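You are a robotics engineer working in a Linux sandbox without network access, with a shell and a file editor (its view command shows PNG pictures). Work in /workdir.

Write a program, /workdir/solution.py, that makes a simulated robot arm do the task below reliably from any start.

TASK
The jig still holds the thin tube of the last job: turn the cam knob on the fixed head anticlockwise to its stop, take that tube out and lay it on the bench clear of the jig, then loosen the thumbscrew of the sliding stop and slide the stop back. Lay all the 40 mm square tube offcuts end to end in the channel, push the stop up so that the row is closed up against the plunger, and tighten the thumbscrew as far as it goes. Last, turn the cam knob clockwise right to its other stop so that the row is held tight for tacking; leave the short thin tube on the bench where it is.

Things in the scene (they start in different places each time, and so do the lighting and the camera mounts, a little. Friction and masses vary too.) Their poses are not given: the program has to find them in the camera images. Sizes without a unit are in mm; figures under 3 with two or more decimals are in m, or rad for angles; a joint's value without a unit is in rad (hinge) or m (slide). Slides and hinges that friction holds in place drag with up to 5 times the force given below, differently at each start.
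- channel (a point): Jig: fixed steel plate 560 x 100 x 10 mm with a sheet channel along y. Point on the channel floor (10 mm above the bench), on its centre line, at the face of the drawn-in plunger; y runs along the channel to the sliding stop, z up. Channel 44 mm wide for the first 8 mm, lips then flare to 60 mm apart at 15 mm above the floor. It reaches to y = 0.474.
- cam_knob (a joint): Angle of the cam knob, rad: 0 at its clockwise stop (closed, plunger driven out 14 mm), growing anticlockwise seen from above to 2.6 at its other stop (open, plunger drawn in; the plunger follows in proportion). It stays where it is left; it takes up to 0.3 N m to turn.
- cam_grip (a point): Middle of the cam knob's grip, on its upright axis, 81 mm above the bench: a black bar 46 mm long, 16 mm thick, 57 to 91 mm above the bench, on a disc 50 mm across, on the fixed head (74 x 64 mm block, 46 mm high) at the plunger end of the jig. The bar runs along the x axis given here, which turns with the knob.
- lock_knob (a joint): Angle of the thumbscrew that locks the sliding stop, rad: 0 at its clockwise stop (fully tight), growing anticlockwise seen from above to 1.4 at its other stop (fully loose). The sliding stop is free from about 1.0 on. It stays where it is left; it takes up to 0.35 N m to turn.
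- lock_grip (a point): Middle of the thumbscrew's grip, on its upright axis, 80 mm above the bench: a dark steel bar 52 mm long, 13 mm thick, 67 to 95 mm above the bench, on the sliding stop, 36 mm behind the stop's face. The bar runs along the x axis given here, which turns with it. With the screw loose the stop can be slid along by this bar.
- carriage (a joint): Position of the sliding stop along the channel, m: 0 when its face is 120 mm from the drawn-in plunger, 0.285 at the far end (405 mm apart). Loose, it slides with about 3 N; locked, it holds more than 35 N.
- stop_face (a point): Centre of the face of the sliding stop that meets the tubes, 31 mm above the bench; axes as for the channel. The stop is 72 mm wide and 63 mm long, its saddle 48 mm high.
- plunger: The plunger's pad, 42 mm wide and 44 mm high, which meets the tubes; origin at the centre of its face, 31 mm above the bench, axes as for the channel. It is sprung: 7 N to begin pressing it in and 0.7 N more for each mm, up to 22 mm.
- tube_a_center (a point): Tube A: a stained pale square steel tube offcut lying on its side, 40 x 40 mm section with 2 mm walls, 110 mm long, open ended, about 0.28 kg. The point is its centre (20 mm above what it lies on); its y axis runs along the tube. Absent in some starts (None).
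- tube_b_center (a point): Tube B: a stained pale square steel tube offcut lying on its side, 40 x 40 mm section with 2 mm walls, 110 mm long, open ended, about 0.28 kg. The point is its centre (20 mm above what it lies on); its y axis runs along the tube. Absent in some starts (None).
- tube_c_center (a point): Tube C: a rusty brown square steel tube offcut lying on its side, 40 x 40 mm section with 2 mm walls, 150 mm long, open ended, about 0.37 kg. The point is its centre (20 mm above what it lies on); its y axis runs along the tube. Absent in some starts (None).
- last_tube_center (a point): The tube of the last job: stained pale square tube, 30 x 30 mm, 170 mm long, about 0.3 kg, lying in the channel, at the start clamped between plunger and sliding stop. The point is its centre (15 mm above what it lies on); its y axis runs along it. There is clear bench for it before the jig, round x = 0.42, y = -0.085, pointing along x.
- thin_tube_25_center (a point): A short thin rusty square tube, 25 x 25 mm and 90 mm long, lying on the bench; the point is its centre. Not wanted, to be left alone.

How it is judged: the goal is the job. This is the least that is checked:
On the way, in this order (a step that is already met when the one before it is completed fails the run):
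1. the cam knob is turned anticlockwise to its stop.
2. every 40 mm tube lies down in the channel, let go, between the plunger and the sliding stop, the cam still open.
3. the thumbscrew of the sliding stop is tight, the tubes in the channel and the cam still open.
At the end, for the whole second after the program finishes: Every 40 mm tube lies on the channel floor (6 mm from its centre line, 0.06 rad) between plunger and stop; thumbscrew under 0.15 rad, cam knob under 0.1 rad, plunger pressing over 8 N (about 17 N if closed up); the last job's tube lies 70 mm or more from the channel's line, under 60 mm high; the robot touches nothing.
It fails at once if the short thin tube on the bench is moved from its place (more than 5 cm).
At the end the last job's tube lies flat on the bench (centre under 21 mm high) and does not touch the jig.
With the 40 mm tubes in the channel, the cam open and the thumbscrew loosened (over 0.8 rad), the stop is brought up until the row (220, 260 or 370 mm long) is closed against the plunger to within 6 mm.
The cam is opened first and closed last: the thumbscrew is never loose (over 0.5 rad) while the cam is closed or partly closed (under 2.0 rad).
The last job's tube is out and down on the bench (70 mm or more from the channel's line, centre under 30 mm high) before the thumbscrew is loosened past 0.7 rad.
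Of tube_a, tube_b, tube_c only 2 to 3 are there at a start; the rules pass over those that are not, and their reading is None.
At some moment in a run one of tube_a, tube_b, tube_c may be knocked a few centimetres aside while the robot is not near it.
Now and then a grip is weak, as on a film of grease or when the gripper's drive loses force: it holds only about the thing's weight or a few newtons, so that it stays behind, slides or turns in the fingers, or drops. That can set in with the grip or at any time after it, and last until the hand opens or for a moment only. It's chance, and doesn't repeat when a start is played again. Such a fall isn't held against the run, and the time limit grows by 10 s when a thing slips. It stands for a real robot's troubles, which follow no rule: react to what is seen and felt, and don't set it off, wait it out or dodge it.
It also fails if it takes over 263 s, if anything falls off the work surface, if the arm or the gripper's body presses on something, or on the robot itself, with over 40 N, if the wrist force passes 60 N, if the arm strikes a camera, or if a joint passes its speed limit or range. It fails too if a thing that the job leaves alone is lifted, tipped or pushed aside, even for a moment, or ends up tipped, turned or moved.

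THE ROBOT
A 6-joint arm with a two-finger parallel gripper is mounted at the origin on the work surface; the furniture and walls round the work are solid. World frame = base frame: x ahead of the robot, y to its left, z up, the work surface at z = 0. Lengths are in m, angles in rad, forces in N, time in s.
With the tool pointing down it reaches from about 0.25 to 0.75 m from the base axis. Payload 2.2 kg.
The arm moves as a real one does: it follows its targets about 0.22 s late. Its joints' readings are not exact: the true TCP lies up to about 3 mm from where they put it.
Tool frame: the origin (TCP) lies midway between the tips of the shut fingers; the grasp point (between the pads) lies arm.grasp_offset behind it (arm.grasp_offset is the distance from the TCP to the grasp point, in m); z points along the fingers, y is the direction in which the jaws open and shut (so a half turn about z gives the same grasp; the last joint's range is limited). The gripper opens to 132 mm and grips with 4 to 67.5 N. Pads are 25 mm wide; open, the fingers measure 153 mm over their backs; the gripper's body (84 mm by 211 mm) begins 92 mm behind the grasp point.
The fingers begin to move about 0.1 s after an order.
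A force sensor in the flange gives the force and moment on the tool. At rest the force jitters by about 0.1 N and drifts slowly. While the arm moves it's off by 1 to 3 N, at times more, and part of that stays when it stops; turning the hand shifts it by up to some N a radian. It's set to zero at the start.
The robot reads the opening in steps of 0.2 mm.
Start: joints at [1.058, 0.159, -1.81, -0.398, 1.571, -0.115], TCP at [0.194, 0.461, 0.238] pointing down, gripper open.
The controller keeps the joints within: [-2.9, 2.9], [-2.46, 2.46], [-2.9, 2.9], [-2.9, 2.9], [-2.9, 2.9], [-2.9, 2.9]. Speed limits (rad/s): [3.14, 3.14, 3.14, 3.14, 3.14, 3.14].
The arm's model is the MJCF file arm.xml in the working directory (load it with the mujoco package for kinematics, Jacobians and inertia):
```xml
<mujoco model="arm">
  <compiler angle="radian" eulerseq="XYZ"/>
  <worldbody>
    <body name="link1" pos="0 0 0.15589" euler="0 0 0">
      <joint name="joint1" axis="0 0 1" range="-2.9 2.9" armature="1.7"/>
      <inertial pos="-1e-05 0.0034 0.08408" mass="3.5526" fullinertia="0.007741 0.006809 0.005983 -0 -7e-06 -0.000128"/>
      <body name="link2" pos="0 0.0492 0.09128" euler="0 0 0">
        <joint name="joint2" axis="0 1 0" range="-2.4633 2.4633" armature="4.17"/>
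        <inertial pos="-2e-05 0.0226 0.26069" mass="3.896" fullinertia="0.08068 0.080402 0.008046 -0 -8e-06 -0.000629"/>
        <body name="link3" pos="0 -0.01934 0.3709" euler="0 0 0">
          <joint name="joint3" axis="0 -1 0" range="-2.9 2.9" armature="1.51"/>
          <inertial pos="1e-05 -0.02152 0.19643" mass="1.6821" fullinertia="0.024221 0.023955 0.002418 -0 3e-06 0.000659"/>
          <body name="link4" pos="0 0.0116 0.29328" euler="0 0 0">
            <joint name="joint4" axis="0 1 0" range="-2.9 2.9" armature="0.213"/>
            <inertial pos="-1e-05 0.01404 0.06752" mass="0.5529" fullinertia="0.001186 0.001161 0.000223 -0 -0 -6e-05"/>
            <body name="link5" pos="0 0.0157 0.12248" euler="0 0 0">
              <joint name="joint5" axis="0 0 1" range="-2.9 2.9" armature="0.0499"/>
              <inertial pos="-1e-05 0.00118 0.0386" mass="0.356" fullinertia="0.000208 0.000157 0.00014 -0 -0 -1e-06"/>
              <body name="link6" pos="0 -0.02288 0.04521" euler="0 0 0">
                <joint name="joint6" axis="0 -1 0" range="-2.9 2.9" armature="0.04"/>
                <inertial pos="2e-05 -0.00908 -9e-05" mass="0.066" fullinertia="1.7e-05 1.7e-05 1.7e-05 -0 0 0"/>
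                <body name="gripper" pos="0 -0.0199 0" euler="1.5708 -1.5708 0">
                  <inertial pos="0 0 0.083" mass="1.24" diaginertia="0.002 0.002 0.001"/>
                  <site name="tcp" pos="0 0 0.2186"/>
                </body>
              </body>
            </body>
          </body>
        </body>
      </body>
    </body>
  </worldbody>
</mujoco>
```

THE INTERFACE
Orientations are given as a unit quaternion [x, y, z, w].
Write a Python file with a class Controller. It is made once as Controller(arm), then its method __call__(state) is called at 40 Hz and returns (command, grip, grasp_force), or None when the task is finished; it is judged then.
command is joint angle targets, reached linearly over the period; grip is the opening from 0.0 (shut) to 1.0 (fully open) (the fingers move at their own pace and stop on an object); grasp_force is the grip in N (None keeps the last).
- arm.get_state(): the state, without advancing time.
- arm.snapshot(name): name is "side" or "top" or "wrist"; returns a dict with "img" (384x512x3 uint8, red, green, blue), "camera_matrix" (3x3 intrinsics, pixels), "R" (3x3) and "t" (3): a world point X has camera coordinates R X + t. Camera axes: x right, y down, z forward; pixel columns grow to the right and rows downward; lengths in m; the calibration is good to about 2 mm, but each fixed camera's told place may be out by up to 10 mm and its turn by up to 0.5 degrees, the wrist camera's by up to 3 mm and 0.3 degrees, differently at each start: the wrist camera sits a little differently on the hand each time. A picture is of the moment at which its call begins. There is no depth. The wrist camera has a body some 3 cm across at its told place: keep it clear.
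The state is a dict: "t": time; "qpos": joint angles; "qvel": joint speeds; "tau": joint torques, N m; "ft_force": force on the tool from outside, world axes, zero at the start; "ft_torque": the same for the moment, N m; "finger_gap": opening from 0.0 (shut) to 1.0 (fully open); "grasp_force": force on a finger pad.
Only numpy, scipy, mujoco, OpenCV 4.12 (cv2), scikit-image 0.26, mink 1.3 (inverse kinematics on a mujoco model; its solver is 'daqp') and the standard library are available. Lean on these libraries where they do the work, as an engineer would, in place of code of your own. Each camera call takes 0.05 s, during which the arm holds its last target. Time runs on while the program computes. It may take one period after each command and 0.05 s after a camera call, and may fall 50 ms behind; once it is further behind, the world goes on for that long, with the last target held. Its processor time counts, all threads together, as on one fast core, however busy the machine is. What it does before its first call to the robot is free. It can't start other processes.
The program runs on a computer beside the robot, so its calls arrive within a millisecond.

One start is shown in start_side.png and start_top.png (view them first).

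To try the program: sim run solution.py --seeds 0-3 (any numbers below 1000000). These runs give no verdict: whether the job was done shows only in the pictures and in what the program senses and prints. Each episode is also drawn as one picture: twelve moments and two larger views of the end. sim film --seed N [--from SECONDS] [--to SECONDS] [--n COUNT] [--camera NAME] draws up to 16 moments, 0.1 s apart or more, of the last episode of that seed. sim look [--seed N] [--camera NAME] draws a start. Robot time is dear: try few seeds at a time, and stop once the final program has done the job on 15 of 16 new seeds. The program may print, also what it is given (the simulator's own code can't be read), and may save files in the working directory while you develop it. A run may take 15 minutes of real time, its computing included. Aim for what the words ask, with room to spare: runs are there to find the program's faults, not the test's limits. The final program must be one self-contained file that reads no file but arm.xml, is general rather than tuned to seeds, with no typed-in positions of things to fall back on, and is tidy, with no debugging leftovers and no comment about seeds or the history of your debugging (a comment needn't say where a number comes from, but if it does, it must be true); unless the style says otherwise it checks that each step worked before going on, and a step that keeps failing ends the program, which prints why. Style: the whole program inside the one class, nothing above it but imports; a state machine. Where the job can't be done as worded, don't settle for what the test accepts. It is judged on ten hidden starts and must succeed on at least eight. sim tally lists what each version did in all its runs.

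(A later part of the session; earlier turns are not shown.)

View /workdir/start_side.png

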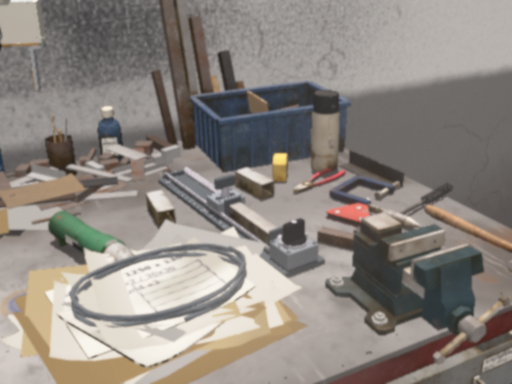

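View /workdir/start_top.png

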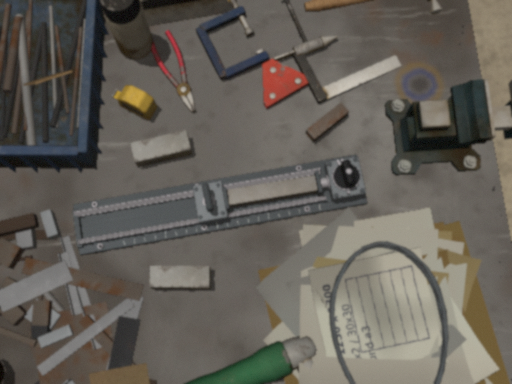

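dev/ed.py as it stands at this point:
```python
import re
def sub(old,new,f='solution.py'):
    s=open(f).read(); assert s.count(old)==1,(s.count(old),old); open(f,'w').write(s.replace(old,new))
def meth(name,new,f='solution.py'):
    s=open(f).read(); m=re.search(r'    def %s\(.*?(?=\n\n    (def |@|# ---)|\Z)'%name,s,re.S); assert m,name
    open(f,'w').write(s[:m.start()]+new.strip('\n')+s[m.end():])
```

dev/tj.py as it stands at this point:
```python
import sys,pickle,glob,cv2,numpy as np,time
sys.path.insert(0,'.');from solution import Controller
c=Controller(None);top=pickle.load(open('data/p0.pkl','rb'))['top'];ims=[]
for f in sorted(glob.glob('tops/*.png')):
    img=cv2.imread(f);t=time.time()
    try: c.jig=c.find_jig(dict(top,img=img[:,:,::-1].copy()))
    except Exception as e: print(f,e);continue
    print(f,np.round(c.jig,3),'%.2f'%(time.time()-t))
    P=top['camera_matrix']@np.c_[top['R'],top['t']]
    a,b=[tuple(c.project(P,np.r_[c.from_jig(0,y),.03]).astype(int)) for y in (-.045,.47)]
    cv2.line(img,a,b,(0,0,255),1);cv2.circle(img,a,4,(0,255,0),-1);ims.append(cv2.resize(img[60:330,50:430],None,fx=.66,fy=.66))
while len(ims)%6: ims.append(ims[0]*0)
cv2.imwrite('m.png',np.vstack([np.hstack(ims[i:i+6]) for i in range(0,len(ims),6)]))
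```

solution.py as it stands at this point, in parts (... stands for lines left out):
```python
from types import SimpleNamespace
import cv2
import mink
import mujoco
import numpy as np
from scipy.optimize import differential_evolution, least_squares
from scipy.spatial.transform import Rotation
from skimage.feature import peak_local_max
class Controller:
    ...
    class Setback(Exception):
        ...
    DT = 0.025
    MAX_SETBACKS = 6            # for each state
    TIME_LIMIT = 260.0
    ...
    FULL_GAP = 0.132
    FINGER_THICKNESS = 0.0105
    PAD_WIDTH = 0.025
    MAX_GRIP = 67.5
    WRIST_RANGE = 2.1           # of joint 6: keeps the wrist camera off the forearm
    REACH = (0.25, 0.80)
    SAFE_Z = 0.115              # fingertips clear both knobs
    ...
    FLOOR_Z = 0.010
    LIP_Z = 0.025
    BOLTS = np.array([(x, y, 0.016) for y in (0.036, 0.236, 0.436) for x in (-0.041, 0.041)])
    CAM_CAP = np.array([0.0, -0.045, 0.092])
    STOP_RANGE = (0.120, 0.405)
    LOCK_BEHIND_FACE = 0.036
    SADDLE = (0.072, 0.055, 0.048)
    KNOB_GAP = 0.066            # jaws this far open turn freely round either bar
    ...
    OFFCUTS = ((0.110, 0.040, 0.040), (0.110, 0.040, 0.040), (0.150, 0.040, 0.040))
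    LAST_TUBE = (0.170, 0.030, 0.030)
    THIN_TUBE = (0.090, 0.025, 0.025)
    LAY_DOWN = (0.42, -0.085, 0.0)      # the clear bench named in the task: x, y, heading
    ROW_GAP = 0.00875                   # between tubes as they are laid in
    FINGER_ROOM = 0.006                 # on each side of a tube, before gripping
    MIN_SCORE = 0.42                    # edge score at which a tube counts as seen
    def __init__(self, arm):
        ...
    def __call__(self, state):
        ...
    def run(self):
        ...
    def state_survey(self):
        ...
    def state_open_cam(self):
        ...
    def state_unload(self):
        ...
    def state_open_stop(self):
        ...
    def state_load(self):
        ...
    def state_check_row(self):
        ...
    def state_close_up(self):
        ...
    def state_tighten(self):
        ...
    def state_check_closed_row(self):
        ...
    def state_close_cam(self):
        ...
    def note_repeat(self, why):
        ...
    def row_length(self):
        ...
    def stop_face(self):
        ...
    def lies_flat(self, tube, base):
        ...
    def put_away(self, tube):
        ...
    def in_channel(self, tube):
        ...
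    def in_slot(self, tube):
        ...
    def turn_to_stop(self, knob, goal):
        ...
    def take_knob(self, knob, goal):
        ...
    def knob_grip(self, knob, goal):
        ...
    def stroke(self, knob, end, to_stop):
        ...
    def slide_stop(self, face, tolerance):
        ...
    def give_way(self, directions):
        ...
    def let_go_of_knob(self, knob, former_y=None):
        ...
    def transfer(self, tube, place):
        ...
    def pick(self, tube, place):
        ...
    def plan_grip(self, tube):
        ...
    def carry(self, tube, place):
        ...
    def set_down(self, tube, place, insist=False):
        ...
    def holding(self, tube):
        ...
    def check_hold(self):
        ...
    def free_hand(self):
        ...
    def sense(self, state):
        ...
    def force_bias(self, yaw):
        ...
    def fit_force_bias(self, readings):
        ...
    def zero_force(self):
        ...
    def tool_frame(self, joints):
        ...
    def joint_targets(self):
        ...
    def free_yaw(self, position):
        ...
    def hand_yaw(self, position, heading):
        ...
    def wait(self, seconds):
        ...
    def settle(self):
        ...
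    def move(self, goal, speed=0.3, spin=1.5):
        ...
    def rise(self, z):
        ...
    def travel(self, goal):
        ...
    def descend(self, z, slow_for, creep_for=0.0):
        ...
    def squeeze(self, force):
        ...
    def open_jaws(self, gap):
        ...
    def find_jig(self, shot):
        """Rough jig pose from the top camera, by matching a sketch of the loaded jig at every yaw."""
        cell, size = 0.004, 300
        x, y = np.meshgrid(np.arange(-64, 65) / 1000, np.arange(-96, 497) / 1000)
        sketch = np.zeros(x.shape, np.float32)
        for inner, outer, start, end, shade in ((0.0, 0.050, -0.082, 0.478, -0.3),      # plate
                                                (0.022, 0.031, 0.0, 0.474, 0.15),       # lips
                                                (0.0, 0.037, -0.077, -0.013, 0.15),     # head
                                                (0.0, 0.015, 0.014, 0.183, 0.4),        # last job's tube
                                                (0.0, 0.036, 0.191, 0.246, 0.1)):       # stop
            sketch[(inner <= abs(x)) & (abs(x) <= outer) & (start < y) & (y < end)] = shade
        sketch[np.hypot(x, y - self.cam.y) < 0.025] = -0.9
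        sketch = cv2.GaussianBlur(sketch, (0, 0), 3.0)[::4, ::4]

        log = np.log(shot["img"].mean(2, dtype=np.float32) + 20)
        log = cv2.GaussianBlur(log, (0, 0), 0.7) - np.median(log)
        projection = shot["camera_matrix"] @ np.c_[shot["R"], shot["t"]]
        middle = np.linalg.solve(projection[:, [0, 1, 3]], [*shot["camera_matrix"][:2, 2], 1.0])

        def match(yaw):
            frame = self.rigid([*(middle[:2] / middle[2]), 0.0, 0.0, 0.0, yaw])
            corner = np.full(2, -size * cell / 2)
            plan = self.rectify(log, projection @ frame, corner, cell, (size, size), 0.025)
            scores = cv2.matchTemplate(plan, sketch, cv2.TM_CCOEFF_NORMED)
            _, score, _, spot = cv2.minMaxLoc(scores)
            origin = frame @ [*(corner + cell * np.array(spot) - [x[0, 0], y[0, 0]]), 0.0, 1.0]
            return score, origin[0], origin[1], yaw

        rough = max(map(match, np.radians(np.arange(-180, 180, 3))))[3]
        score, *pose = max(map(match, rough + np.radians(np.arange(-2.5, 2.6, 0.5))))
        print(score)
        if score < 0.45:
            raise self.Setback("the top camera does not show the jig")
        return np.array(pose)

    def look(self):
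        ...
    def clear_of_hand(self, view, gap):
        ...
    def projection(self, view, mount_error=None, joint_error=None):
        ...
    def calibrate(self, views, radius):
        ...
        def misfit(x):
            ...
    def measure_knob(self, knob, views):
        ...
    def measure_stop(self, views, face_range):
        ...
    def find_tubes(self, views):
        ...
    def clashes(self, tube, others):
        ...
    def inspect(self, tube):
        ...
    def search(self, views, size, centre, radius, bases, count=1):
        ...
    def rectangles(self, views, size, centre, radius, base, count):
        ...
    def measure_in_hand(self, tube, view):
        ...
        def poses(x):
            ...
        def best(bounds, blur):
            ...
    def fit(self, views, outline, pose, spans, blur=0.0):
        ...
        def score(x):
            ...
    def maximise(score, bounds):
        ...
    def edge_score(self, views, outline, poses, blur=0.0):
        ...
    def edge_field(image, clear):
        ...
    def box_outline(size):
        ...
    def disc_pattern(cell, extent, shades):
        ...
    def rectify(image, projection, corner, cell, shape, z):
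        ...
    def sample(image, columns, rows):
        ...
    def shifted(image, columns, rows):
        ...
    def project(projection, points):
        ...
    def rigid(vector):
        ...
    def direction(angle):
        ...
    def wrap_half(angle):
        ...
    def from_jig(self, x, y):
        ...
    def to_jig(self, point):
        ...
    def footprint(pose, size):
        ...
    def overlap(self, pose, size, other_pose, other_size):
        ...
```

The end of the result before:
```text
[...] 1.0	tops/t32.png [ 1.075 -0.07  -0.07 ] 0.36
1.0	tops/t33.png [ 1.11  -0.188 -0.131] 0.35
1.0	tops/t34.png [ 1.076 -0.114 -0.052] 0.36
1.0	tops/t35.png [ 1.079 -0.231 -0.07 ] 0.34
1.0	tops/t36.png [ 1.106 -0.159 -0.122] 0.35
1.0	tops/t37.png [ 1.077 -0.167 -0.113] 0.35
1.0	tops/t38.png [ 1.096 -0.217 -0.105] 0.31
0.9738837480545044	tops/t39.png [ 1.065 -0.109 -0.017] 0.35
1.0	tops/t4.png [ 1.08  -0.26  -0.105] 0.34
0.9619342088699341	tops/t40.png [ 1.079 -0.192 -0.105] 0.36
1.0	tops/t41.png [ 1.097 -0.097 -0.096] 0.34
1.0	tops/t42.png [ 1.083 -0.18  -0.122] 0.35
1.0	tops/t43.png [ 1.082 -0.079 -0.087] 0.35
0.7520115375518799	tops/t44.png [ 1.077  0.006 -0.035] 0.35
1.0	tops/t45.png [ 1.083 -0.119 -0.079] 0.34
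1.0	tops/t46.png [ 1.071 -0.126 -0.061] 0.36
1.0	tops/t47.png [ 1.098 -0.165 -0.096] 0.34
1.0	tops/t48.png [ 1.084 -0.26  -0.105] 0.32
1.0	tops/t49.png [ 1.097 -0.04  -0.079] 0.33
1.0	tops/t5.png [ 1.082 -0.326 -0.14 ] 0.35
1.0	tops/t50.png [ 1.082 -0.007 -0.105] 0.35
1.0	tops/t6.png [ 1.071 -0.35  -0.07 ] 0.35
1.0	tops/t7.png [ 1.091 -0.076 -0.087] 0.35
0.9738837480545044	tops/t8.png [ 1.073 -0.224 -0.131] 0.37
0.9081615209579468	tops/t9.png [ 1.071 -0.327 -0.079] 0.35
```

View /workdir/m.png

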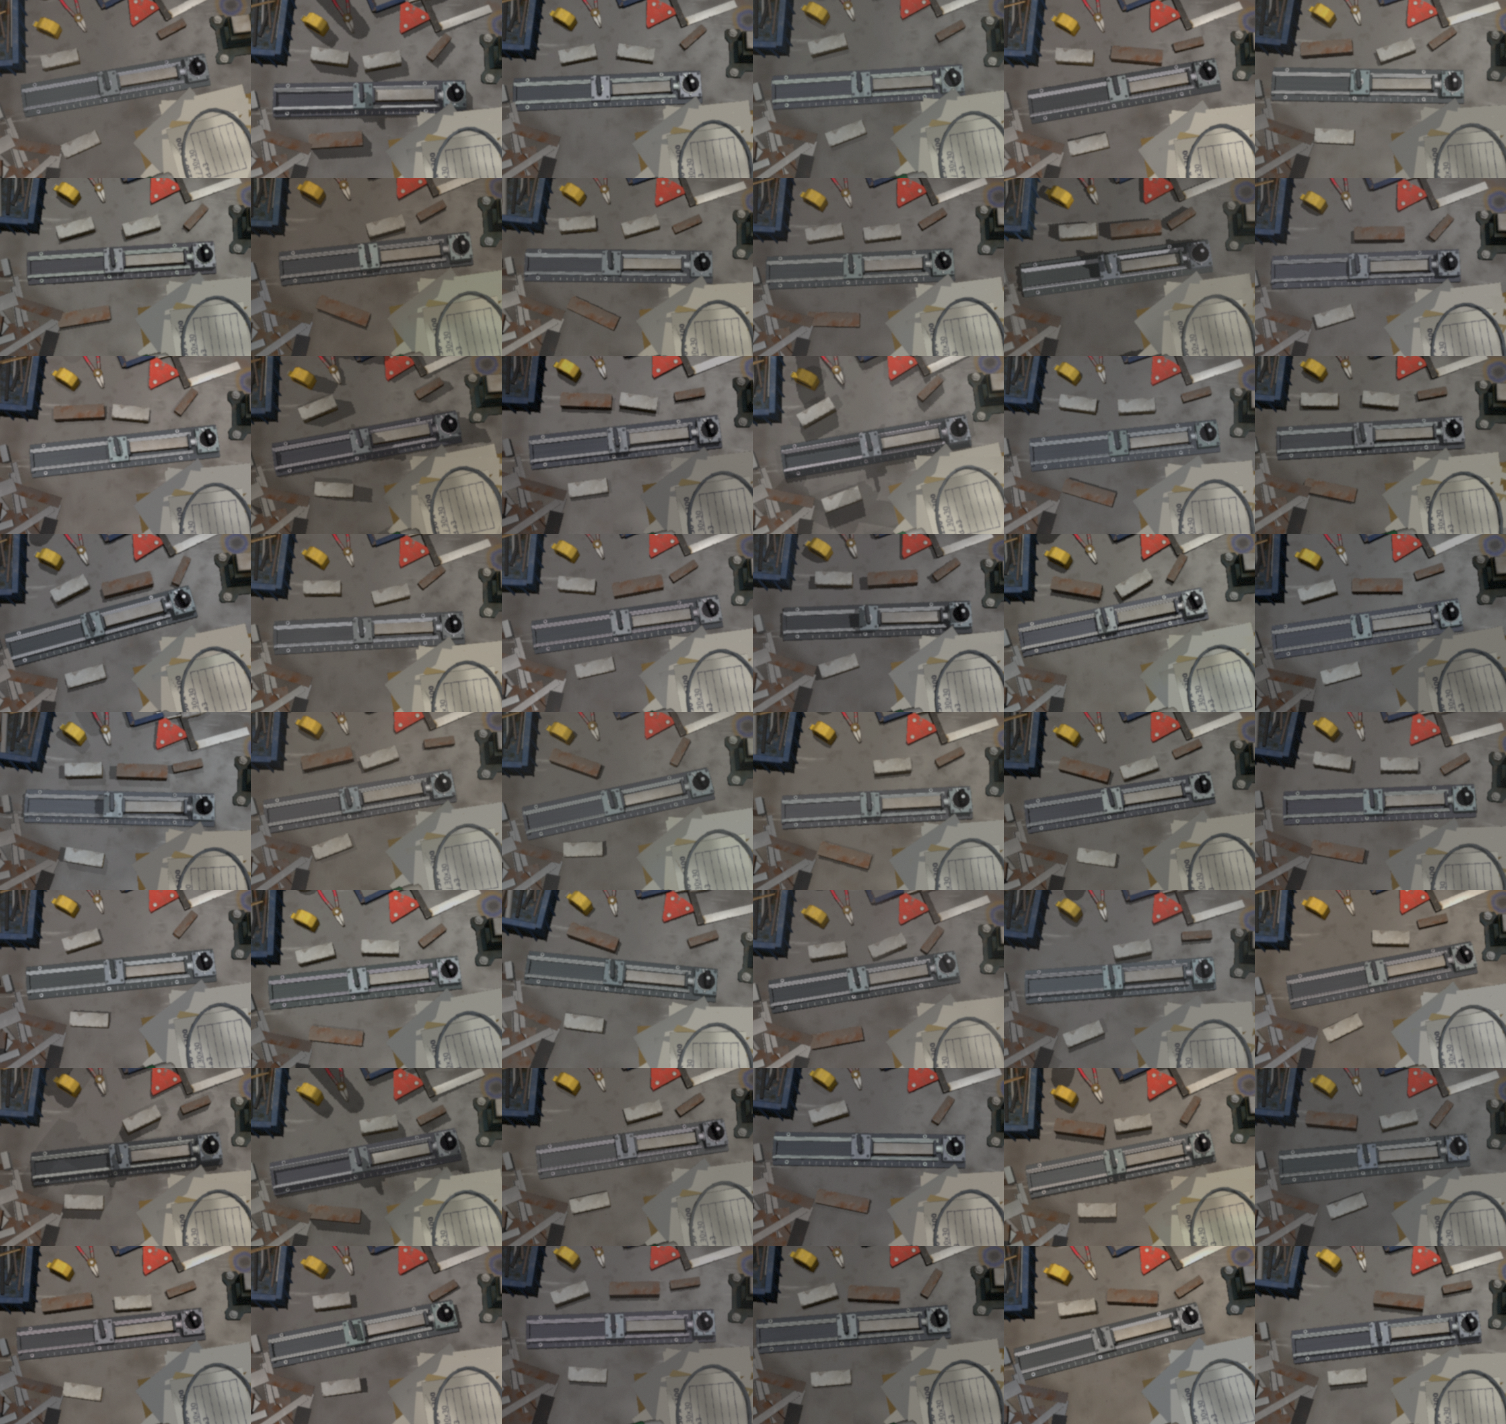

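```bash
cd /workdir; python3 - <<'E'
import sys;sys.path.insert(0,'dev')
from ed import *
sub("""        log = cv2.GaussianBlur(log, (0, 0), 0.7) - np.median(log)
""","""        log = cv2.GaussianBlur(log, (0, 0), 0.7) - cv2.GaussianBlur(log, (0, 0), 14.0)
        grain = np.float32(0.05 * (-1.0) ** np.indices((size, size)).sum(0))    # so that blank areas match nothing
""")
sub("cv2.matchTemplate(plan, sketch","cv2.matchTemplate(plan + grain, sketch")
sub("""        sketch = cv2.GaussianBlur(sketch, (0, 0), 3.0)[::4, ::4]""","""        sketch = (cv2.GaussianBlur(sketch, (0, 0), 3.0) - cv2.GaussianBlur(sketch, (0, 0), 26.0))[::4, ::4]""")
sub("        print(score)\n","        print(score,max(m[0] for m in map(match, np.radians(np.arange(-180, 180, 3))) if abs(m[3]-rough)>.3))\n")
E
python3 dev/tj.py | paste - - 
```

View /workdir/m.png

```text
0.6141517162322998 0.36203956604003906	tops/t10.png [ 0.649 -0.196  0.192] 0.65
0.5557772517204285 0.3577653169631958	tops/t11.png [ 0.578 -0.21   0.026] 0.68
0.6109231114387512 0.37407490611076355	tops/t12.png [ 0.604 -0.17   0.052] 0.65
0.5869206786155701 0.3501777648925781	tops/t13.png [ 0.62  -0.201  0.07 ] 0.69
0.6336730122566223 0.3528365194797516	tops/t14.png [ 0.631 -0.211  0.183] 0.66
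0.55417799949646 0.33659619092941284	tops/t15.png [ 0.609 -0.193 -0.009] 0.69
0.6243982911109924 0.3619080185890198	tops/t16.png [ 0.625 -0.212  0.07 ] 0.66
0.5944451689720154 0.33460482954978943	tops/t17.png [ 0.646 -0.23   0.113] 0.66
0.6384443044662476 0.3918381929397583	tops/t18.png [ 0.602 -0.201  0.   ] 0.67
0.6027301549911499 0.3912231922149658	tops/t19.png [ 0.605 -0.174  0.061] 0.63
0.5773599743843079 0.36688363552093506	tops/t20.png [ 0.621 -0.189  0.14 ] 0.69
0.6011568903923035 0.37159791588783264	tops/t21.png [ 0.6   -0.182  0.044] 0.65
0.615670919418335 0.3756404221057892	tops/t22.png [ 0.606 -0.223  0.122] 0.66
0.6273336410522461 0.33941125869750977	tops/t23.png [ 0.642 -0.197  0.192] 0.65
0.6112930774688721 0.35065779089927673	tops/t24.png [ 0.631 -0.224  0.122] 0.67
0.6405786871910095 0.376801997423172	tops/t25.png [ 0.632 -0.219  0.183] 0.66
0.6495054960250854 0.3232571482658386	tops/t26.png [ 0.62  -0.213  0.113] 0.64
0.605792760848999 0.36035624146461487	tops/t27.png [ 0.631 -0.196  0.061] 0.61
0.5254405736923218 0.3405459225177765	tops/t28.png [ 0.645 -0.151  0.271] 0.63
0.6042447686195374 0.36475539207458496	tops/t29.png [ 0.585 -0.207  0.07 ] 0.62
0.6581413149833679 0.34533655643463135	tops/t3.png [ 0.623 -0.225  0.148] 0.66
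0.6449679136276245 0.35354840755462646	tops/t30.png [ 0.613 -0.221  0.044] 0.66
0.4903288185596466 0.33957400918006897	tops/t31.png [ 0.644 -0.176  0.209] 0.69
0.6381018757820129 0.400060772895813	tops/t32.png [ 0.615 -0.19   0.157] 0.63
0.6138577461242676 0.3941749334335327	tops/t33.png [ 0.576 -0.209 -0.017] 0.66
0.5553409457206726 0.36157822608947754	tops/t34.png [ 0.636 -0.178  0.175] 0.67
0.6527255773544312 0.37916767597198486	tops/t35.png [ 0.634 -0.199  0.218] 0.70
0.603528618812561 0.3371141254901886	tops/t36.png [ 0.592 -0.223  0.061] 0.66
0.573291003704071 0.395083487033844	tops/t37.png [ 0.629 -0.195  0.166] 0.62
0.6303178071975708 0.3561742305755615	tops/t38.png [ 0.599 -0.23   0.052] 0.61
0.6421431303024292 0.37588784098625183	tops/t39.png [ 0.631 -0.216  0.105] 0.63
0.626663088798523 0.3913643956184387	tops/t4.png [ 0.611 -0.194  0.122] 0.58
0.5889936685562134 0.3453822433948517	tops/t40.png [ 0.587 -0.212 -0.096] 0.64
0.6028285622596741 0.3344404399394989	tops/t41.png [ 0.623 -0.184  0.166] 0.65
0.5067119598388672 0.33363258838653564	tops/t42.png [ 0.615 -0.201  0.087] 0.61
0.6675719022750854 0.3759113848209381	tops/t43.png [ 0.65  -0.232  0.201] 0.62
0.6356555223464966 0.35787972807884216	tops/t44.png [ 0.614 -0.23   0.113] 0.64
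0.6011231541633606 0.37111496925354004	tops/t45.png [ 0.625 -0.196  0.192] 0.62
0.5739632248878479 0.3622220754623413	tops/t46.png [ 0.656 -0.244  0.157] 0.66
0.6050258874893188 0.3852759301662445	tops/t47.png [ 0.617 -0.201 -0.009] 0.65
0.5785523056983948 0.34702134132385254	tops/t48.png [ 0.619 -0.198  0.201] 0.63
0.630085825920105 0.3525201976299286	tops/t49.png [ 0.614 -0.209  0.105] 0.69
0.5744491815567017 0.3725952208042145	tops/t5.png [ 0.626 -0.184  0.122] 0.66
0.5784953236579895 0.36187148094177246	tops/t50.png [ 0.645 -0.184  0.209] 0.65
0.6416859030723572 0.34290415048599243	tops/t6.png [ 0.625 -0.209  0.044] 0.68
0.5993285179138184 0.38480228185653687	tops/t7.png [ 0.63  -0.16   0.079] 0.69
0.5676236152648926 0.3912782669067383	tops/t8.png [ 0.635 -0.161  0.271] 0.68
0.5578442811965942 0.3472840487957001	tops/t9.png [ 0.617 -0.245  0.122] 0.70
```

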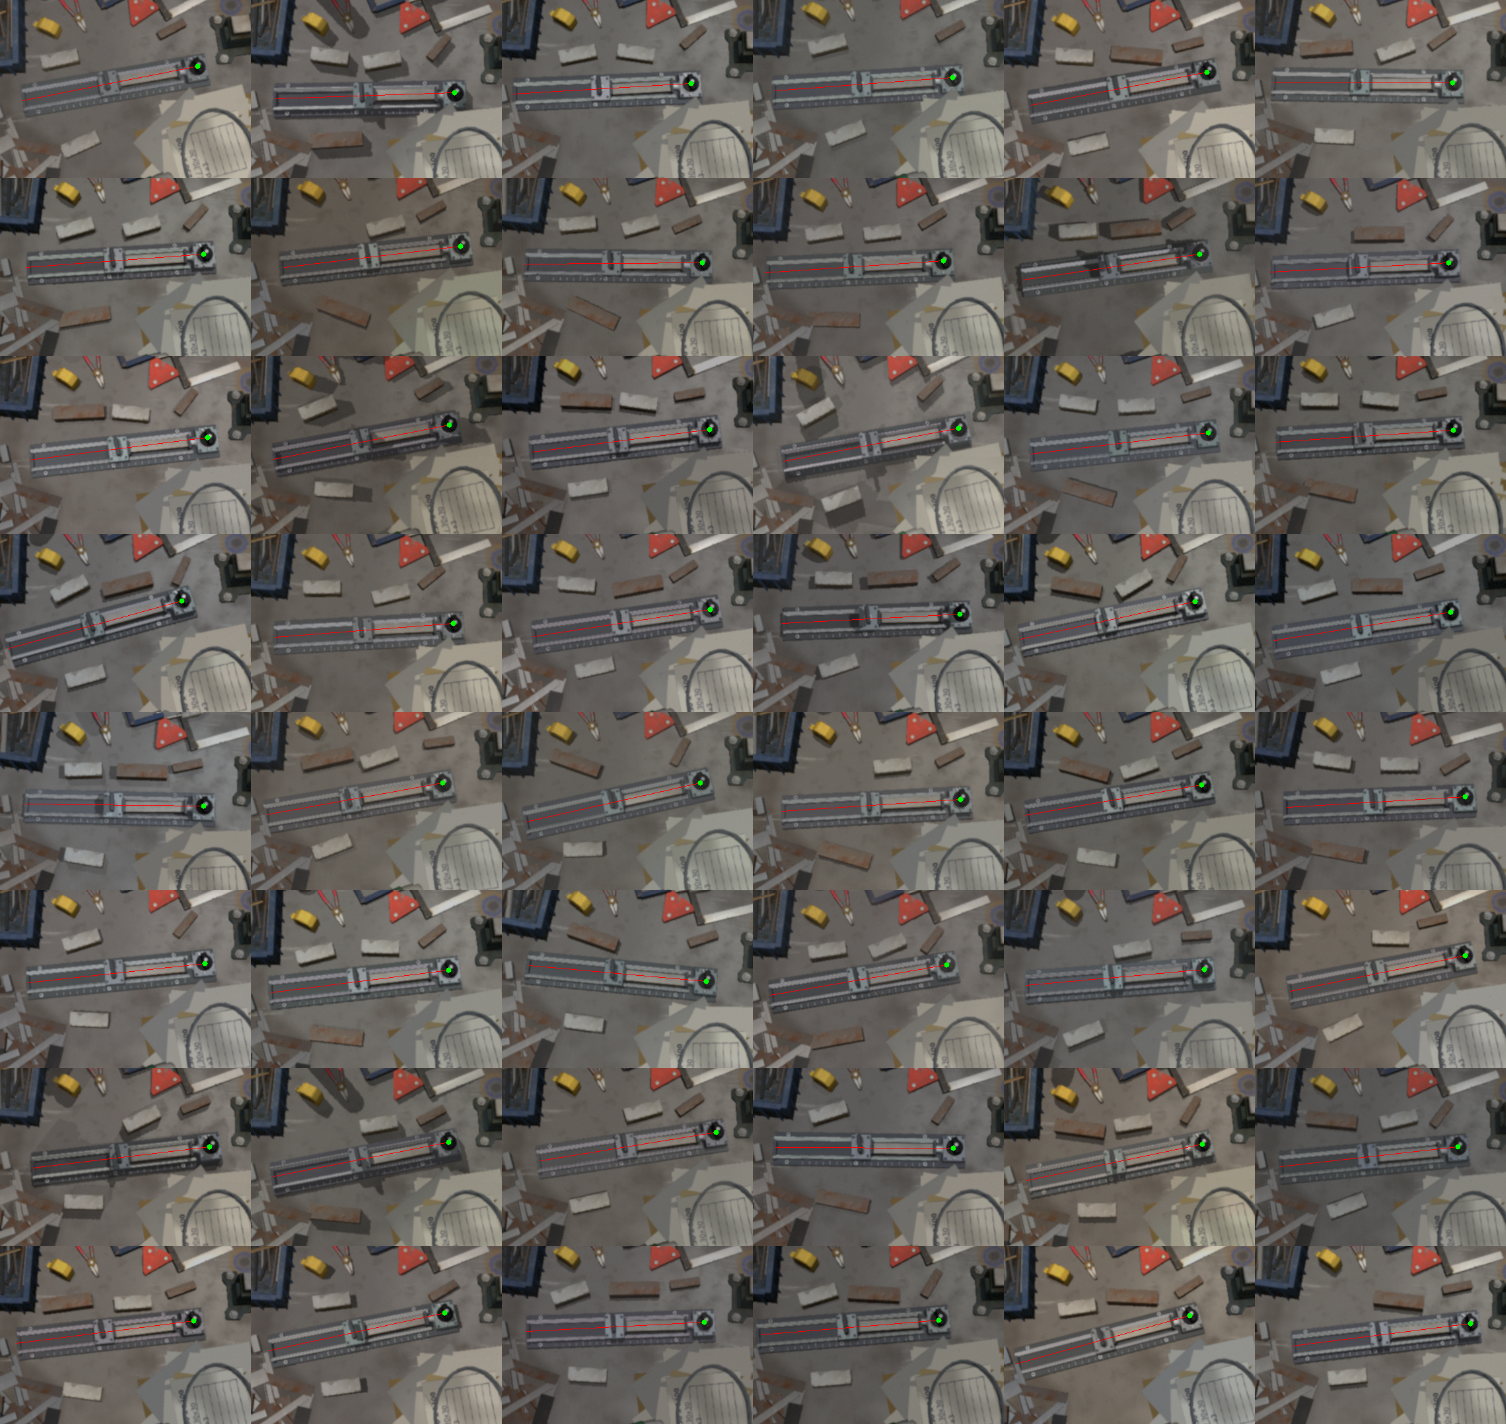

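```bash
cd /workdir; sed -i '/print(score,max/d; s/if score < 0.45:/if score < 0.42:/' solution.py; python3 dev/mk.py dev/t.py; sim run dev/t.py --seeds 0,4
```

```text
seed 0: stopped at 189.91 s: the force at the wrist passed 60 N (189.91 s, 22.49 s of it while the program computed)
  peaks (forces smoothed over 0.04 s; joint_speed as a share of its limit): {'wrist_N': 60.27, 'joint_speed': 0.56}
  printed:
       0.0 == survey (peak 0 N)
      11.6   search 0.17 v 5 0.1s xy [-0.6 98.7] z 25.0 hd 0.002 p 0.00 r 0.00 s 0.72
      11.6   search 0.11 v 5 0.7s xy [110.4 173.6] z 20.0 hd -0.135 p 0.00 r 0.00 s 0.62 | xy [-149.3  317.6] z 20.0 hd 0.204 p 0.00 r 0.00 s 0.59
      11.6   search 0.15 v 5 0.7s 
      11.6   search 0.09 v 5 0.5s xy [144.4   5.6] z 12.5 hd 1.067 p 0.00 r 0.00 s 0.66
      11.6 == open_cam (peak 14 N)
      14.7   knob cam knob v 6 a 1.75 hand -0.00 face 182.4 off [-0.4  0.8]
      17.0   knob cam knob v 7 a 0.34 hand 0.00 face 182.4 off [ 0.  -0.1]
      20.4   stroke end 1.57 felt False at 1.529 drag -0.11 Fmax 16 gap 16.0 gf min 30
      21.2   knob cam knob v 8 a 1.52 hand 1.53 face 182.4 off [-1.3  0. ]
      27.4   stroke end 2.60 felt True at 2.604 drag -0.15 Fmax 18 gap 15.8 gf min 30
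      28.1   knob cam knob v 9 a 2.60 hand 2.60 face 182.4 off [ 0.5 -1.3]
      28.1 == unload (peak 18 N)
      31.2   search 0.17 v 11 1.2s xy [-0.2 98.8] z 25.0 hd 0.004 p 0.00 r 0.00 s 0.77
      39.4   inhand v 12 -0.1 -2.3 -> 0.3 -4.2 pitch 0.015
      43.3   descend to 15.5 touched True at 16.8 [-2.7  1.3  8.1]
      46.4   search 0.17 v 14 1.2s xy [-170.4  150.8] z 15.0 hd 1.549 p 0.00 r 0.00 s 0.61
      46.4 == open_stop (peak 9 N)
      48.8   knob thumbscrew v 15 a 0.18 hand -0.00 face 182.6 off [-1.2 -1.8]
      51.1   knob thumbscrew v 16 a 0.18 hand 0.00 face 182.4 off [0.1 0.2]
      54.8   stroke end 1.40 felt True at 1.420 drag -0.13 Fmax 8 gap 12.9 gf min 30
      55.6   knob thumbscrew v 17 a 1.40 hand 1.42 face 182.4 off [-0.1  0.2]
      61.7   knob thumbscrew v 18 a 1.40 hand 1.40 face 404.1 off [-0.5  1.7]
      61.7 == load (peak 25 N)
      65.0   search 0.11 v 20 1.1s xy [110.6 173.3] z 20.0 hd -0.136 p 0.00 r 0.00 s 0.58
      72.0   inhand v 21 -0.0 -0.1 -> 0.7 1.8 pitch 0.016
      74.3   descend to 24.2 touched True at 29.9 [-2.4  0.9  7.9]
      77.3   search 0.11 v 23 1.1s xy [ 1.3 62.8] z 30.0 hd 0.010 p 0.00 r 0.00 s 0.72
      77.3 == load (peak 9 N)
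      81.4   search 0.11 v 25 1.2s xy [-215.   328.3] z 17.8 hd 0.205 p 0.02 r -0.00 s 0.63
      89.6   inhand v 26 -0.1 -0.1 -> -0.0 0.2 pitch 0.002
      92.0   descend to 24.9 touched True at 28.4 [-1.1 -0.2  7.4]
      95.0   search 0.11 v 28 1.1s xy [  1.1 182.2] z 30.0 hd 0.000 p 0.00 r 0.00 s 0.71
      95.0 == load (peak 9 N)
      95.0 == check_row (peak 0 N)
      97.9   search 0.11 v 30 1.1s xy [ 1.2 62.8] z 30.0 hd 0.008 p 0.00 r 0.00 s 0.71
     101.0   search 0.11 v 32 1.0s xy [  1.2 182.5] z 30.0 hd 0.001 p 0.00 r 0.00 s 0.71
     101.0 == close_up (peak 5 N)
     103.7   knob thumbscrew v 33 a 1.40 hand 1.40 face 403.9 off [-0.1 -1.3]
     106.0   knob thumbscrew v 34 a 1.40 hand 1.40 face 404.1 off [ 0.1 -0.2]
     112.0   knob thumbscrew v 35 a 1.40 hand 1.40 face 219.6 off [ 0.3 -0.8]
     112.0 == tighten (peak 21 N)
     115.5   stroke end 0.00 felt True at -0.010 drag 0.22 Fmax 34 gap 12.9 gf min 30
     116.2   knob thumbscrew v 36 a 0.10 hand -0.01 face 219.6 off [-1.6  1.1]
     116.2 == check_closed_row (peak 34 N)
     119.7   search 0.11 v 38 1.1s xy [  1.  122.3] z 76.4 hd 0.003 p -0.01 r -0.06 s 0.57
     122.9   search 0.11 v 40 1.0s xy [ 0.2 59. ] z 39.2 hd -0.016 p -0.19 r 0.07 s 0.61
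    122.9 s: an offcut has come out of the row
     122.9 == open_stop (peak 3 N)
     125.6   knob thumbscrew v 41 a 0.12 hand -0.01 face 219.6 off [ 0.6 -0.5]
     127.9   knob thumbscrew v 42 a 0.10 hand 0.00 face 219.6 off [0.1 0. ]
     131.6   stroke end 1.40 felt True at 1.420 drag -0.12 Fmax 8 gap 12.9 gf min 30
     132.3   knob thumbscrew v 43 a 1.40 hand 1.42 face 219.6 off [0.  0.3]
     138.4   knob thumbscrew v 44 a 1.40 hand 1.40 face 404.4 off [-0.5  1.4]
     138.4 == load (peak 21 N)
     142.2   search 0.11 v 46 0.9s xy [ 1.  55.3] z 30.0 hd 0.001 p 0.00 r 0.00 s 0.62
     142.2 == load (peak 3 N)
     145.2   search 0.11 v 48 0.8s xy [  1.1 167. ] z 28.2 hd 0.007 p -0.03 r -0.00 s 0.69
     145.2 == load (peak 3 N)
     145.2 == check_row (peak 0 N)
     148.0   search 0.11 v 50 0.9s xy [ 0.9 55.2] z 30.0 hd 0.001 p 0.00 r 0.00 s 0.62
     151.2   search 0.11 v 52 0.9s xy [  1.  163.7] z 33.4 hd -0.001 p 0.14 r 0.00 s 0.64
     151.2 == load (peak 4 N)
     154.1   search 0.11 v 54 0.9s xy [  1.  164.9] z 30.6 hd 0.002 p 0.05 r 0.00 s 0.68
     154.1 == load (peak 3 N)
     154.1 == check_row (peak 0 N)
     156.9   search 0.11 v 56 0.8s xy [ 1.  54.1] z 25.5 hd -0.000 p 0.14 r 0.00 s 0.62
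     160.1   search 0.11 v 58 0.9s xy [  1.  165.6] z 30.4 hd -0.000 p 0.00 r 0.00 s 0.70
     160.1 == load (peak 3 N)
     163.0   search 0.11 v 60 0.8s xy [ 1.  55.6] z 30.0 hd -0.000 p 0.00 r 0.00 s 0.64
     163.0 == load (peak 3 N)
     163.0 == check_row (peak 0 N)
     165.8   search 0.11 v 62 0.8s xy [ 3.8 54.6] z 27.8 hd -0.003 p 0.09 r -0.14 s 0.64
     169.0   search 0.11 v 64 0.8s xy [  1.1 166. ] z 30.0 hd 0.001 p 0.00 r 0.00 s 0.66
     169.0 == load (peak 3 N)
     171.9   search 0.11 v 66 0.8s xy [ 3.7 53.5] z 29.1 hd -0.021 p 0.21 r -0.13 s 0.60
    175.9 s, load: the hand ran into something
     177.0 == load (peak 84 N)
     178.9   search 0.11 v 68 0.8s xy [ 4.3 53.5] z 32.0 hd -0.009 p 0.11 r -0.13 s 0.61
    183.0 s, load: the hand ran into something
     184.1 == load (peak 121 N)
     185.9   search 0.11 v 70 0.8s xy [ 4.8 53.8] z 28.9 hd -0.010 p 0.17 r -0.13 s 0.64
seed 4: ran (256.84 s, 27.72 s of it while the program computed)
  peaks (forces smoothed over 0.04 s; joint_speed as a share of its limit): {'wrist_N': 38.0, 'joint_speed': 0.56}
  printed:
       0.0 == survey (peak 0 N)
      11.4   search 0.17 v 5 0.1s xy [ 0.7 98.6] z 25.0 hd 0.003 p 0.00 r 0.00 s 0.73
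      11.4   search 0.11 v 5 0.6s xy [ 96.7 332.9] z 20.0 hd 0.141 p 0.00 r 0.00 s 0.71 | xy [ 94.8 142.4] z 20.0 hd -0.140 p 0.00 r 0.00 s 0.61
      11.4   search 0.15 v 5 0.7s xy [-148.3  292.9] z 20.0 hd -0.221 p 0.00 r 0.00 s 0.65 | xy [ 99.3 313. ] z 20.0 hd 0.137 p 0.00 r 0.00 s 0.50
      11.4   search 0.09 v 5 0.6s xy [116.8 -15.4] z 12.5 hd 0.557 p 0.00 r 0.00 s 0.69
      11.4 == open_cam (peak 7 N)
      14.2   knob cam knob v 6 a 0.31 hand -0.00 face 182.4 off [-0.6  0.9]
      16.6   knob cam knob v 7 a 0.28 hand 0.00 face 182.4 off [ 0.  -0.1]
      20.0   stroke end 1.59 felt False at 1.545 drag -0.14 Fmax 13 gap 15.8 gf min 30
      20.8   knob cam knob v 8 a 1.59 hand 1.54 face 182.4 off [-0.7 -0.2]
      26.9   stroke end 2.60 felt True at 2.611 drag -0.14 Fmax 19 gap 15.8 gf min 30
      27.7   knob cam knob v 9 a 2.60 hand 2.61 face 182.4 off [ 1.5 -1.4]
      27.7 == unload (peak 22 N)
      30.7   search 0.17 v 11 1.2s xy [ 4.1 99.7] z 31.9 hd 0.004 p -0.05 r -0.21 s 0.79
      39.5   inhand v 12 -0.1 4.0 -> 26.0 -15.5 pitch -0.181
    39.5 s, unload: a tube has turned in the fingers
      40.1 == unload (peak 10 N)
      42.0   search 0.17 v 14 1.2s xy [-180.1  145.8] z 15.0 hd 1.535 p 0.00 r 0.00 s 0.66
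      42.0 == open_stop (peak 2 N)
      44.5   knob thumbscrew v 15 a 0.15 hand -0.00 face 182.6 off [-1.1 -1.8]
      46.8   knob thumbscrew v 16 a 0.14 hand 0.00 face 182.6 off [ 0.1 -0. ]
      50.5   stroke end 1.40 felt True at 1.419 drag -0.15 Fmax 8 gap 12.9 gf min 30
      51.2   knob thumbscrew v 17 a 1.40 hand 1.42 face 182.4 off [0.  0.6]
      57.7   knob thumbscrew v 18 a 1.40 hand 1.40 face 404.2 off [-0.6  0.1]
      57.7 == load (peak 17 N)
    58.1 s, load: the hand ran into something
      58.7 == load (peak 30 N)
    59.6 s, load: the hand ran into something
      59.8 == load (peak 31 N)
      62.0   search 0.11 v 20 1.1s xy [ 96.6 139.5] z 25.2 hd -0.155 p 0.16 r -0.13 s 0.66
      68.7   inhand v 21 -0.0 -0.1 -> 3.0 -2.1 pitch 0.015
      71.6   descend to 27.9 touched True at 35.0 [-2.2  0.6  8.5]
      74.5   search 0.11 v 23 1.1s xy [ 0.9 63. ] z 30.0 hd 0.012 p 0.00 r 0.00 s 0.74
      74.5 == load (peak 9 N)
      78.6   search 0.15 v 25 1.2s xy [-144.9  293.4] z 17.8 hd -0.224 p 0.05 r -0.13 s 0.70
      86.0   inhand v 26 -0.2 -0.0 -> -0.1 -1.6 pitch -0.011
      88.5   descend to 27.5 touched False at 28.4 [-0.4  0.1  3.7]
      91.5   search 0.15 v 28 1.2s xy [ -0.4 200.9] z 32.6 hd -0.004 p 0.08 r 0.04 s 0.74
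    91.5 s, load: an offcut has not gone down into its place in the channel
      92.6 == load (peak 7 N)
      94.5   search 0.15 v 30 1.0s xy [  0.1 200.9] z 32.7 hd -0.006 p 0.07 r 0.00 s 0.75
      94.5 == load (peak 3 N)
      97.8   search 0.11 v 32 1.1s xy [ 96.6 333.1] z 20.0 hd 0.146 p 0.00 r 0.00 s 0.73
     104.4   inhand v 33 0.1 -0.1 -> 0.5 1.8 pitch 0.002
     106.7   descend to 23.3 touched True at 29.8 [-2.  -0.1  8.6]
     109.6   search 0.11 v 35 1.1s xy [  0.6 341.2] z 30.0 hd -0.001 p 0.00 r 0.00 s 0.73
     109.6 == load (peak 9 N)
     109.6 == check_row (peak 0 N)
     113.1   search 0.11 v 37 1.1s xy [ 1.1 63. ] z 30.0 hd 0.011 p 0.00 r 0.00 s 0.71
     116.5   search 0.15 v 39 1.1s xy [  0.5 202.1] z 30.0 hd 0.003 p 0.00 r 0.00 s 0.75
     119.7   search 0.11 v 41 1.1s xy [  1.2 340.9] z 30.0 hd -0.000 p 0.00 r 0.00 s 0.70
     119.7 == close_up (peak 6 N)
     122.0   knob thumbscrew v 42 a 1.40 hand 1.40 face 404.0 off [ 1.  -2.3]
     124.3   knob thumbscrew v 43 a 1.40 hand 1.40 face 404.2 off [ 0.1 -0.2]
     129.5   knob thumbscrew v 44 a 1.40 hand 1.40 face 369.5 off [-0.4 -0.4]
     129.5 == tighten (peak 20 N)
     132.8   stroke end 0.00 felt True at -0.013 drag 0.26 Fmax 31 gap 12.7 gf min 30
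     133.5   knob thumbscrew v 45 a 0.08 hand -0.01 face 369.9 off [-1.4  0.9]
     133.5 == check_closed_row (peak 31 N)
     137.1   search 0.11 v 47 0.8s xy [  2.6 318.9] z 34.6 hd -0.003 p -0.17 r -0.02 s 0.65
     140.2   search 0.15 v 49 0.9s xy [  0.9 186.2] z 32.4 hd -0.003 p -0.03 r -0.02 s 0.72
     143.5   search 0.11 v 51 0.8s xy [-0.4 57.4] z 33.2 hd -0.001 p -0.08 r 0.05 s 0.61
    143.5 s: an offcut has come out of the row
     143.5 == open_stop (peak 4 N)
     146.3   knob thumbscrew v 52 a 0.10 hand -0.01 face 369.7 off [ 0.3 -0.7]
     148.6   knob thumbscrew v 53 a 0.08 hand 0.00 face 369.9 off [ 0.1 -0.2]
     152.2   stroke end 1.40 felt True at 1.422 drag -0.14 Fmax 9 gap 12.9 gf min 30
     153.0   knob thumbscrew v 54 a 1.40 hand 1.42 face 369.5 off [-0.1  1.2]
     156.7   knob thumbscrew v 55 a 1.40 hand 1.40 face 404.3 off [-0.7  0.9]
     156.7 == load (peak 13 N)
     160.6   search 0.11 v 57 0.8s xy [ 0.4 55.9] z 30.0 hd -0.002 p 0.00 r 0.00 s 0.66
     160.6 == load (peak 25 N)
     163.8   search 0.15 v 59 0.8s xy [  0.2 186.4] z 31.7 hd -0.003 p 0.03 r 0.01 s 0.70
     169.6   inhand v 60 -0.0 -0.1 -> -0.7 -2.1 pitch 0.019
     170.6   descend to 28.6 touched True at 71.4 [-2.4 -1.1  8.9]
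    170.6 s, load: a tube came down on something
     171.5 == load (peak 16 N)
     173.7   search 0.11 v 62 0.7s xy [ -1.5 350. ] z 37.2 hd 0.011 p 0.08 r 0.02 s 0.60
     179.8   inhand v 63 -0.1 -0.2 -> 12.3 -16.0 pitch 0.378
    179.8 s, load: a tube has turned in the fingers
     180.3 == load (peak 19 N)
     182.2   search 0.11 v 65 0.8s xy [  0.1 335.9] z 30.0 hd 0.002 p 0.00 r 0.00 s 0.68
     182.2 == load (peak 3 N)
     182.2 == check_row (peak 0 N)
     185.6   search 0.11 v 67 0.8s xy [ 0.4 56.2] z 30.0 hd 0.001 p -0.01 r 0.00 s 0.72
     188.9   search 0.15 v 69 0.8s xy [ -0.5 196.8] z 29.0 hd -0.005 p 0.04 r 0.01 s 0.75
     192.2   search 0.11 v 71 0.8s xy [ -0.3 335.8] z 30.0 hd -0.003 p 0.00 r 0.00 s 0.71
     192.2 == close_up (peak 5 N)
     194.3   knob thumbscrew v 72 a 1.40 hand 1.40 face 404.3 off [ 1.  -2.5]
     196.6   knob thumbscrew v 73 a 1.40 hand 1.40 face 404.3 off [0.  0.1]
     201.7   knob thumbscrew v 74 a 1.40 hand 1.40 face 369.6 off [-0.9 -0.3]
     201.7 == tighten (peak 20 N)
     205.0   stroke end 0.00 felt True at -0.010 drag 0.25 Fmax 33 gap 12.9 gf min 30
     205.7   knob thumbscrew v 75 a 0.08 hand -0.01 face 370.0 off [-1.1  0.9]
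     205.7 == check_closed_row (peak 33 N)
     209.2   search 0.11 v 77 0.8s xy [  1.4 318.5] z 33.0 hd 0.008 p -0.13 r -0.07 s 0.63
     212.5   search 0.15 v 79 0.8s xy [  0.  186.3] z 31.0 hd 0.004 p -0.04 r -0.02 s 0.72
     215.7   search 0.11 v 81 0.7s xy [ 1.8 57.8] z 35.4 hd 0.005 p -0.09 r -0.07 s 0.68
    215.7 s: an offcut has come out of the row
     215.7 == open_stop (peak 4 N)
     218.5   knob thumbscrew v 82 a 0.10 hand -0.01 face 369.8 off [ 0.3 -0.7]
     220.8   knob thumbscrew v 83 a 0.08 hand 0.00 face 370.0 off [ 0.1 -0.2]
     224.4   stroke end 1.40 felt True at 1.421 drag -0.15 Fmax 10 gap 12.9 gf min 30
     225.2   knob thumbscrew v 84 a 1.40 hand 1.42 face 370.0 off [-0.   0.5]
     229.4   knob thumbscrew v 85 a 1.40 hand 1.40 face 404.2 off [-0.6  0.8]
     229.4 == load (peak 13 N)
     233.3   search 0.11 v 87 0.8s xy [ 0.5 54. ] z 31.8 hd 0.002 p 0.10 r 0.01 s 0.70
     239.0   inhand v 88 0.0 -0.1 -> 1.9 0.3 pitch -0.007
     240.7   descend to 25.1 touched True at 71.5 [-2.6  0.4  9.5]
    240.7 s, load: a tube came down on something
     241.6 == load (peak 25 N)
     243.5   search 0.11 v 90 0.8s xy [-0.9 60. ] z 50.2 hd -0.023 p -0.39 r 0.00 s 0.71
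     248.8   inhand v 91 0.1 -0.1 -> 1.7 -15.2 pitch 0.066
     251.3   descend to 43.8 touched True at 51.8 [-1.9  0.   7.5]
     254.1   search 0.11 v 93 0.7s xy [ 1.2 61.1] z 51.2 hd 0.001 p -0.40 r -0.00 s 0.74
    254.1 s, load: an offcut has not gone down into its place in the channel
    Giving up in state load: an offcut has not gone down into its place in the channel
    data/r_97304.pkl cal [ 0.6067 -0.2173  0.0411] [ 0.0008 -0.0013  0.0005 -0.0012 -0.0002  0.0003] [-0.     -0.0007  0.0022 -0.0005  0.0013 -0.0071] 20
seed 0 drawn, picture: /workdir/pics/film_11_0.png
seed 4 drawn, picture: /workdir/pics/film_11_4.png
2 run
```

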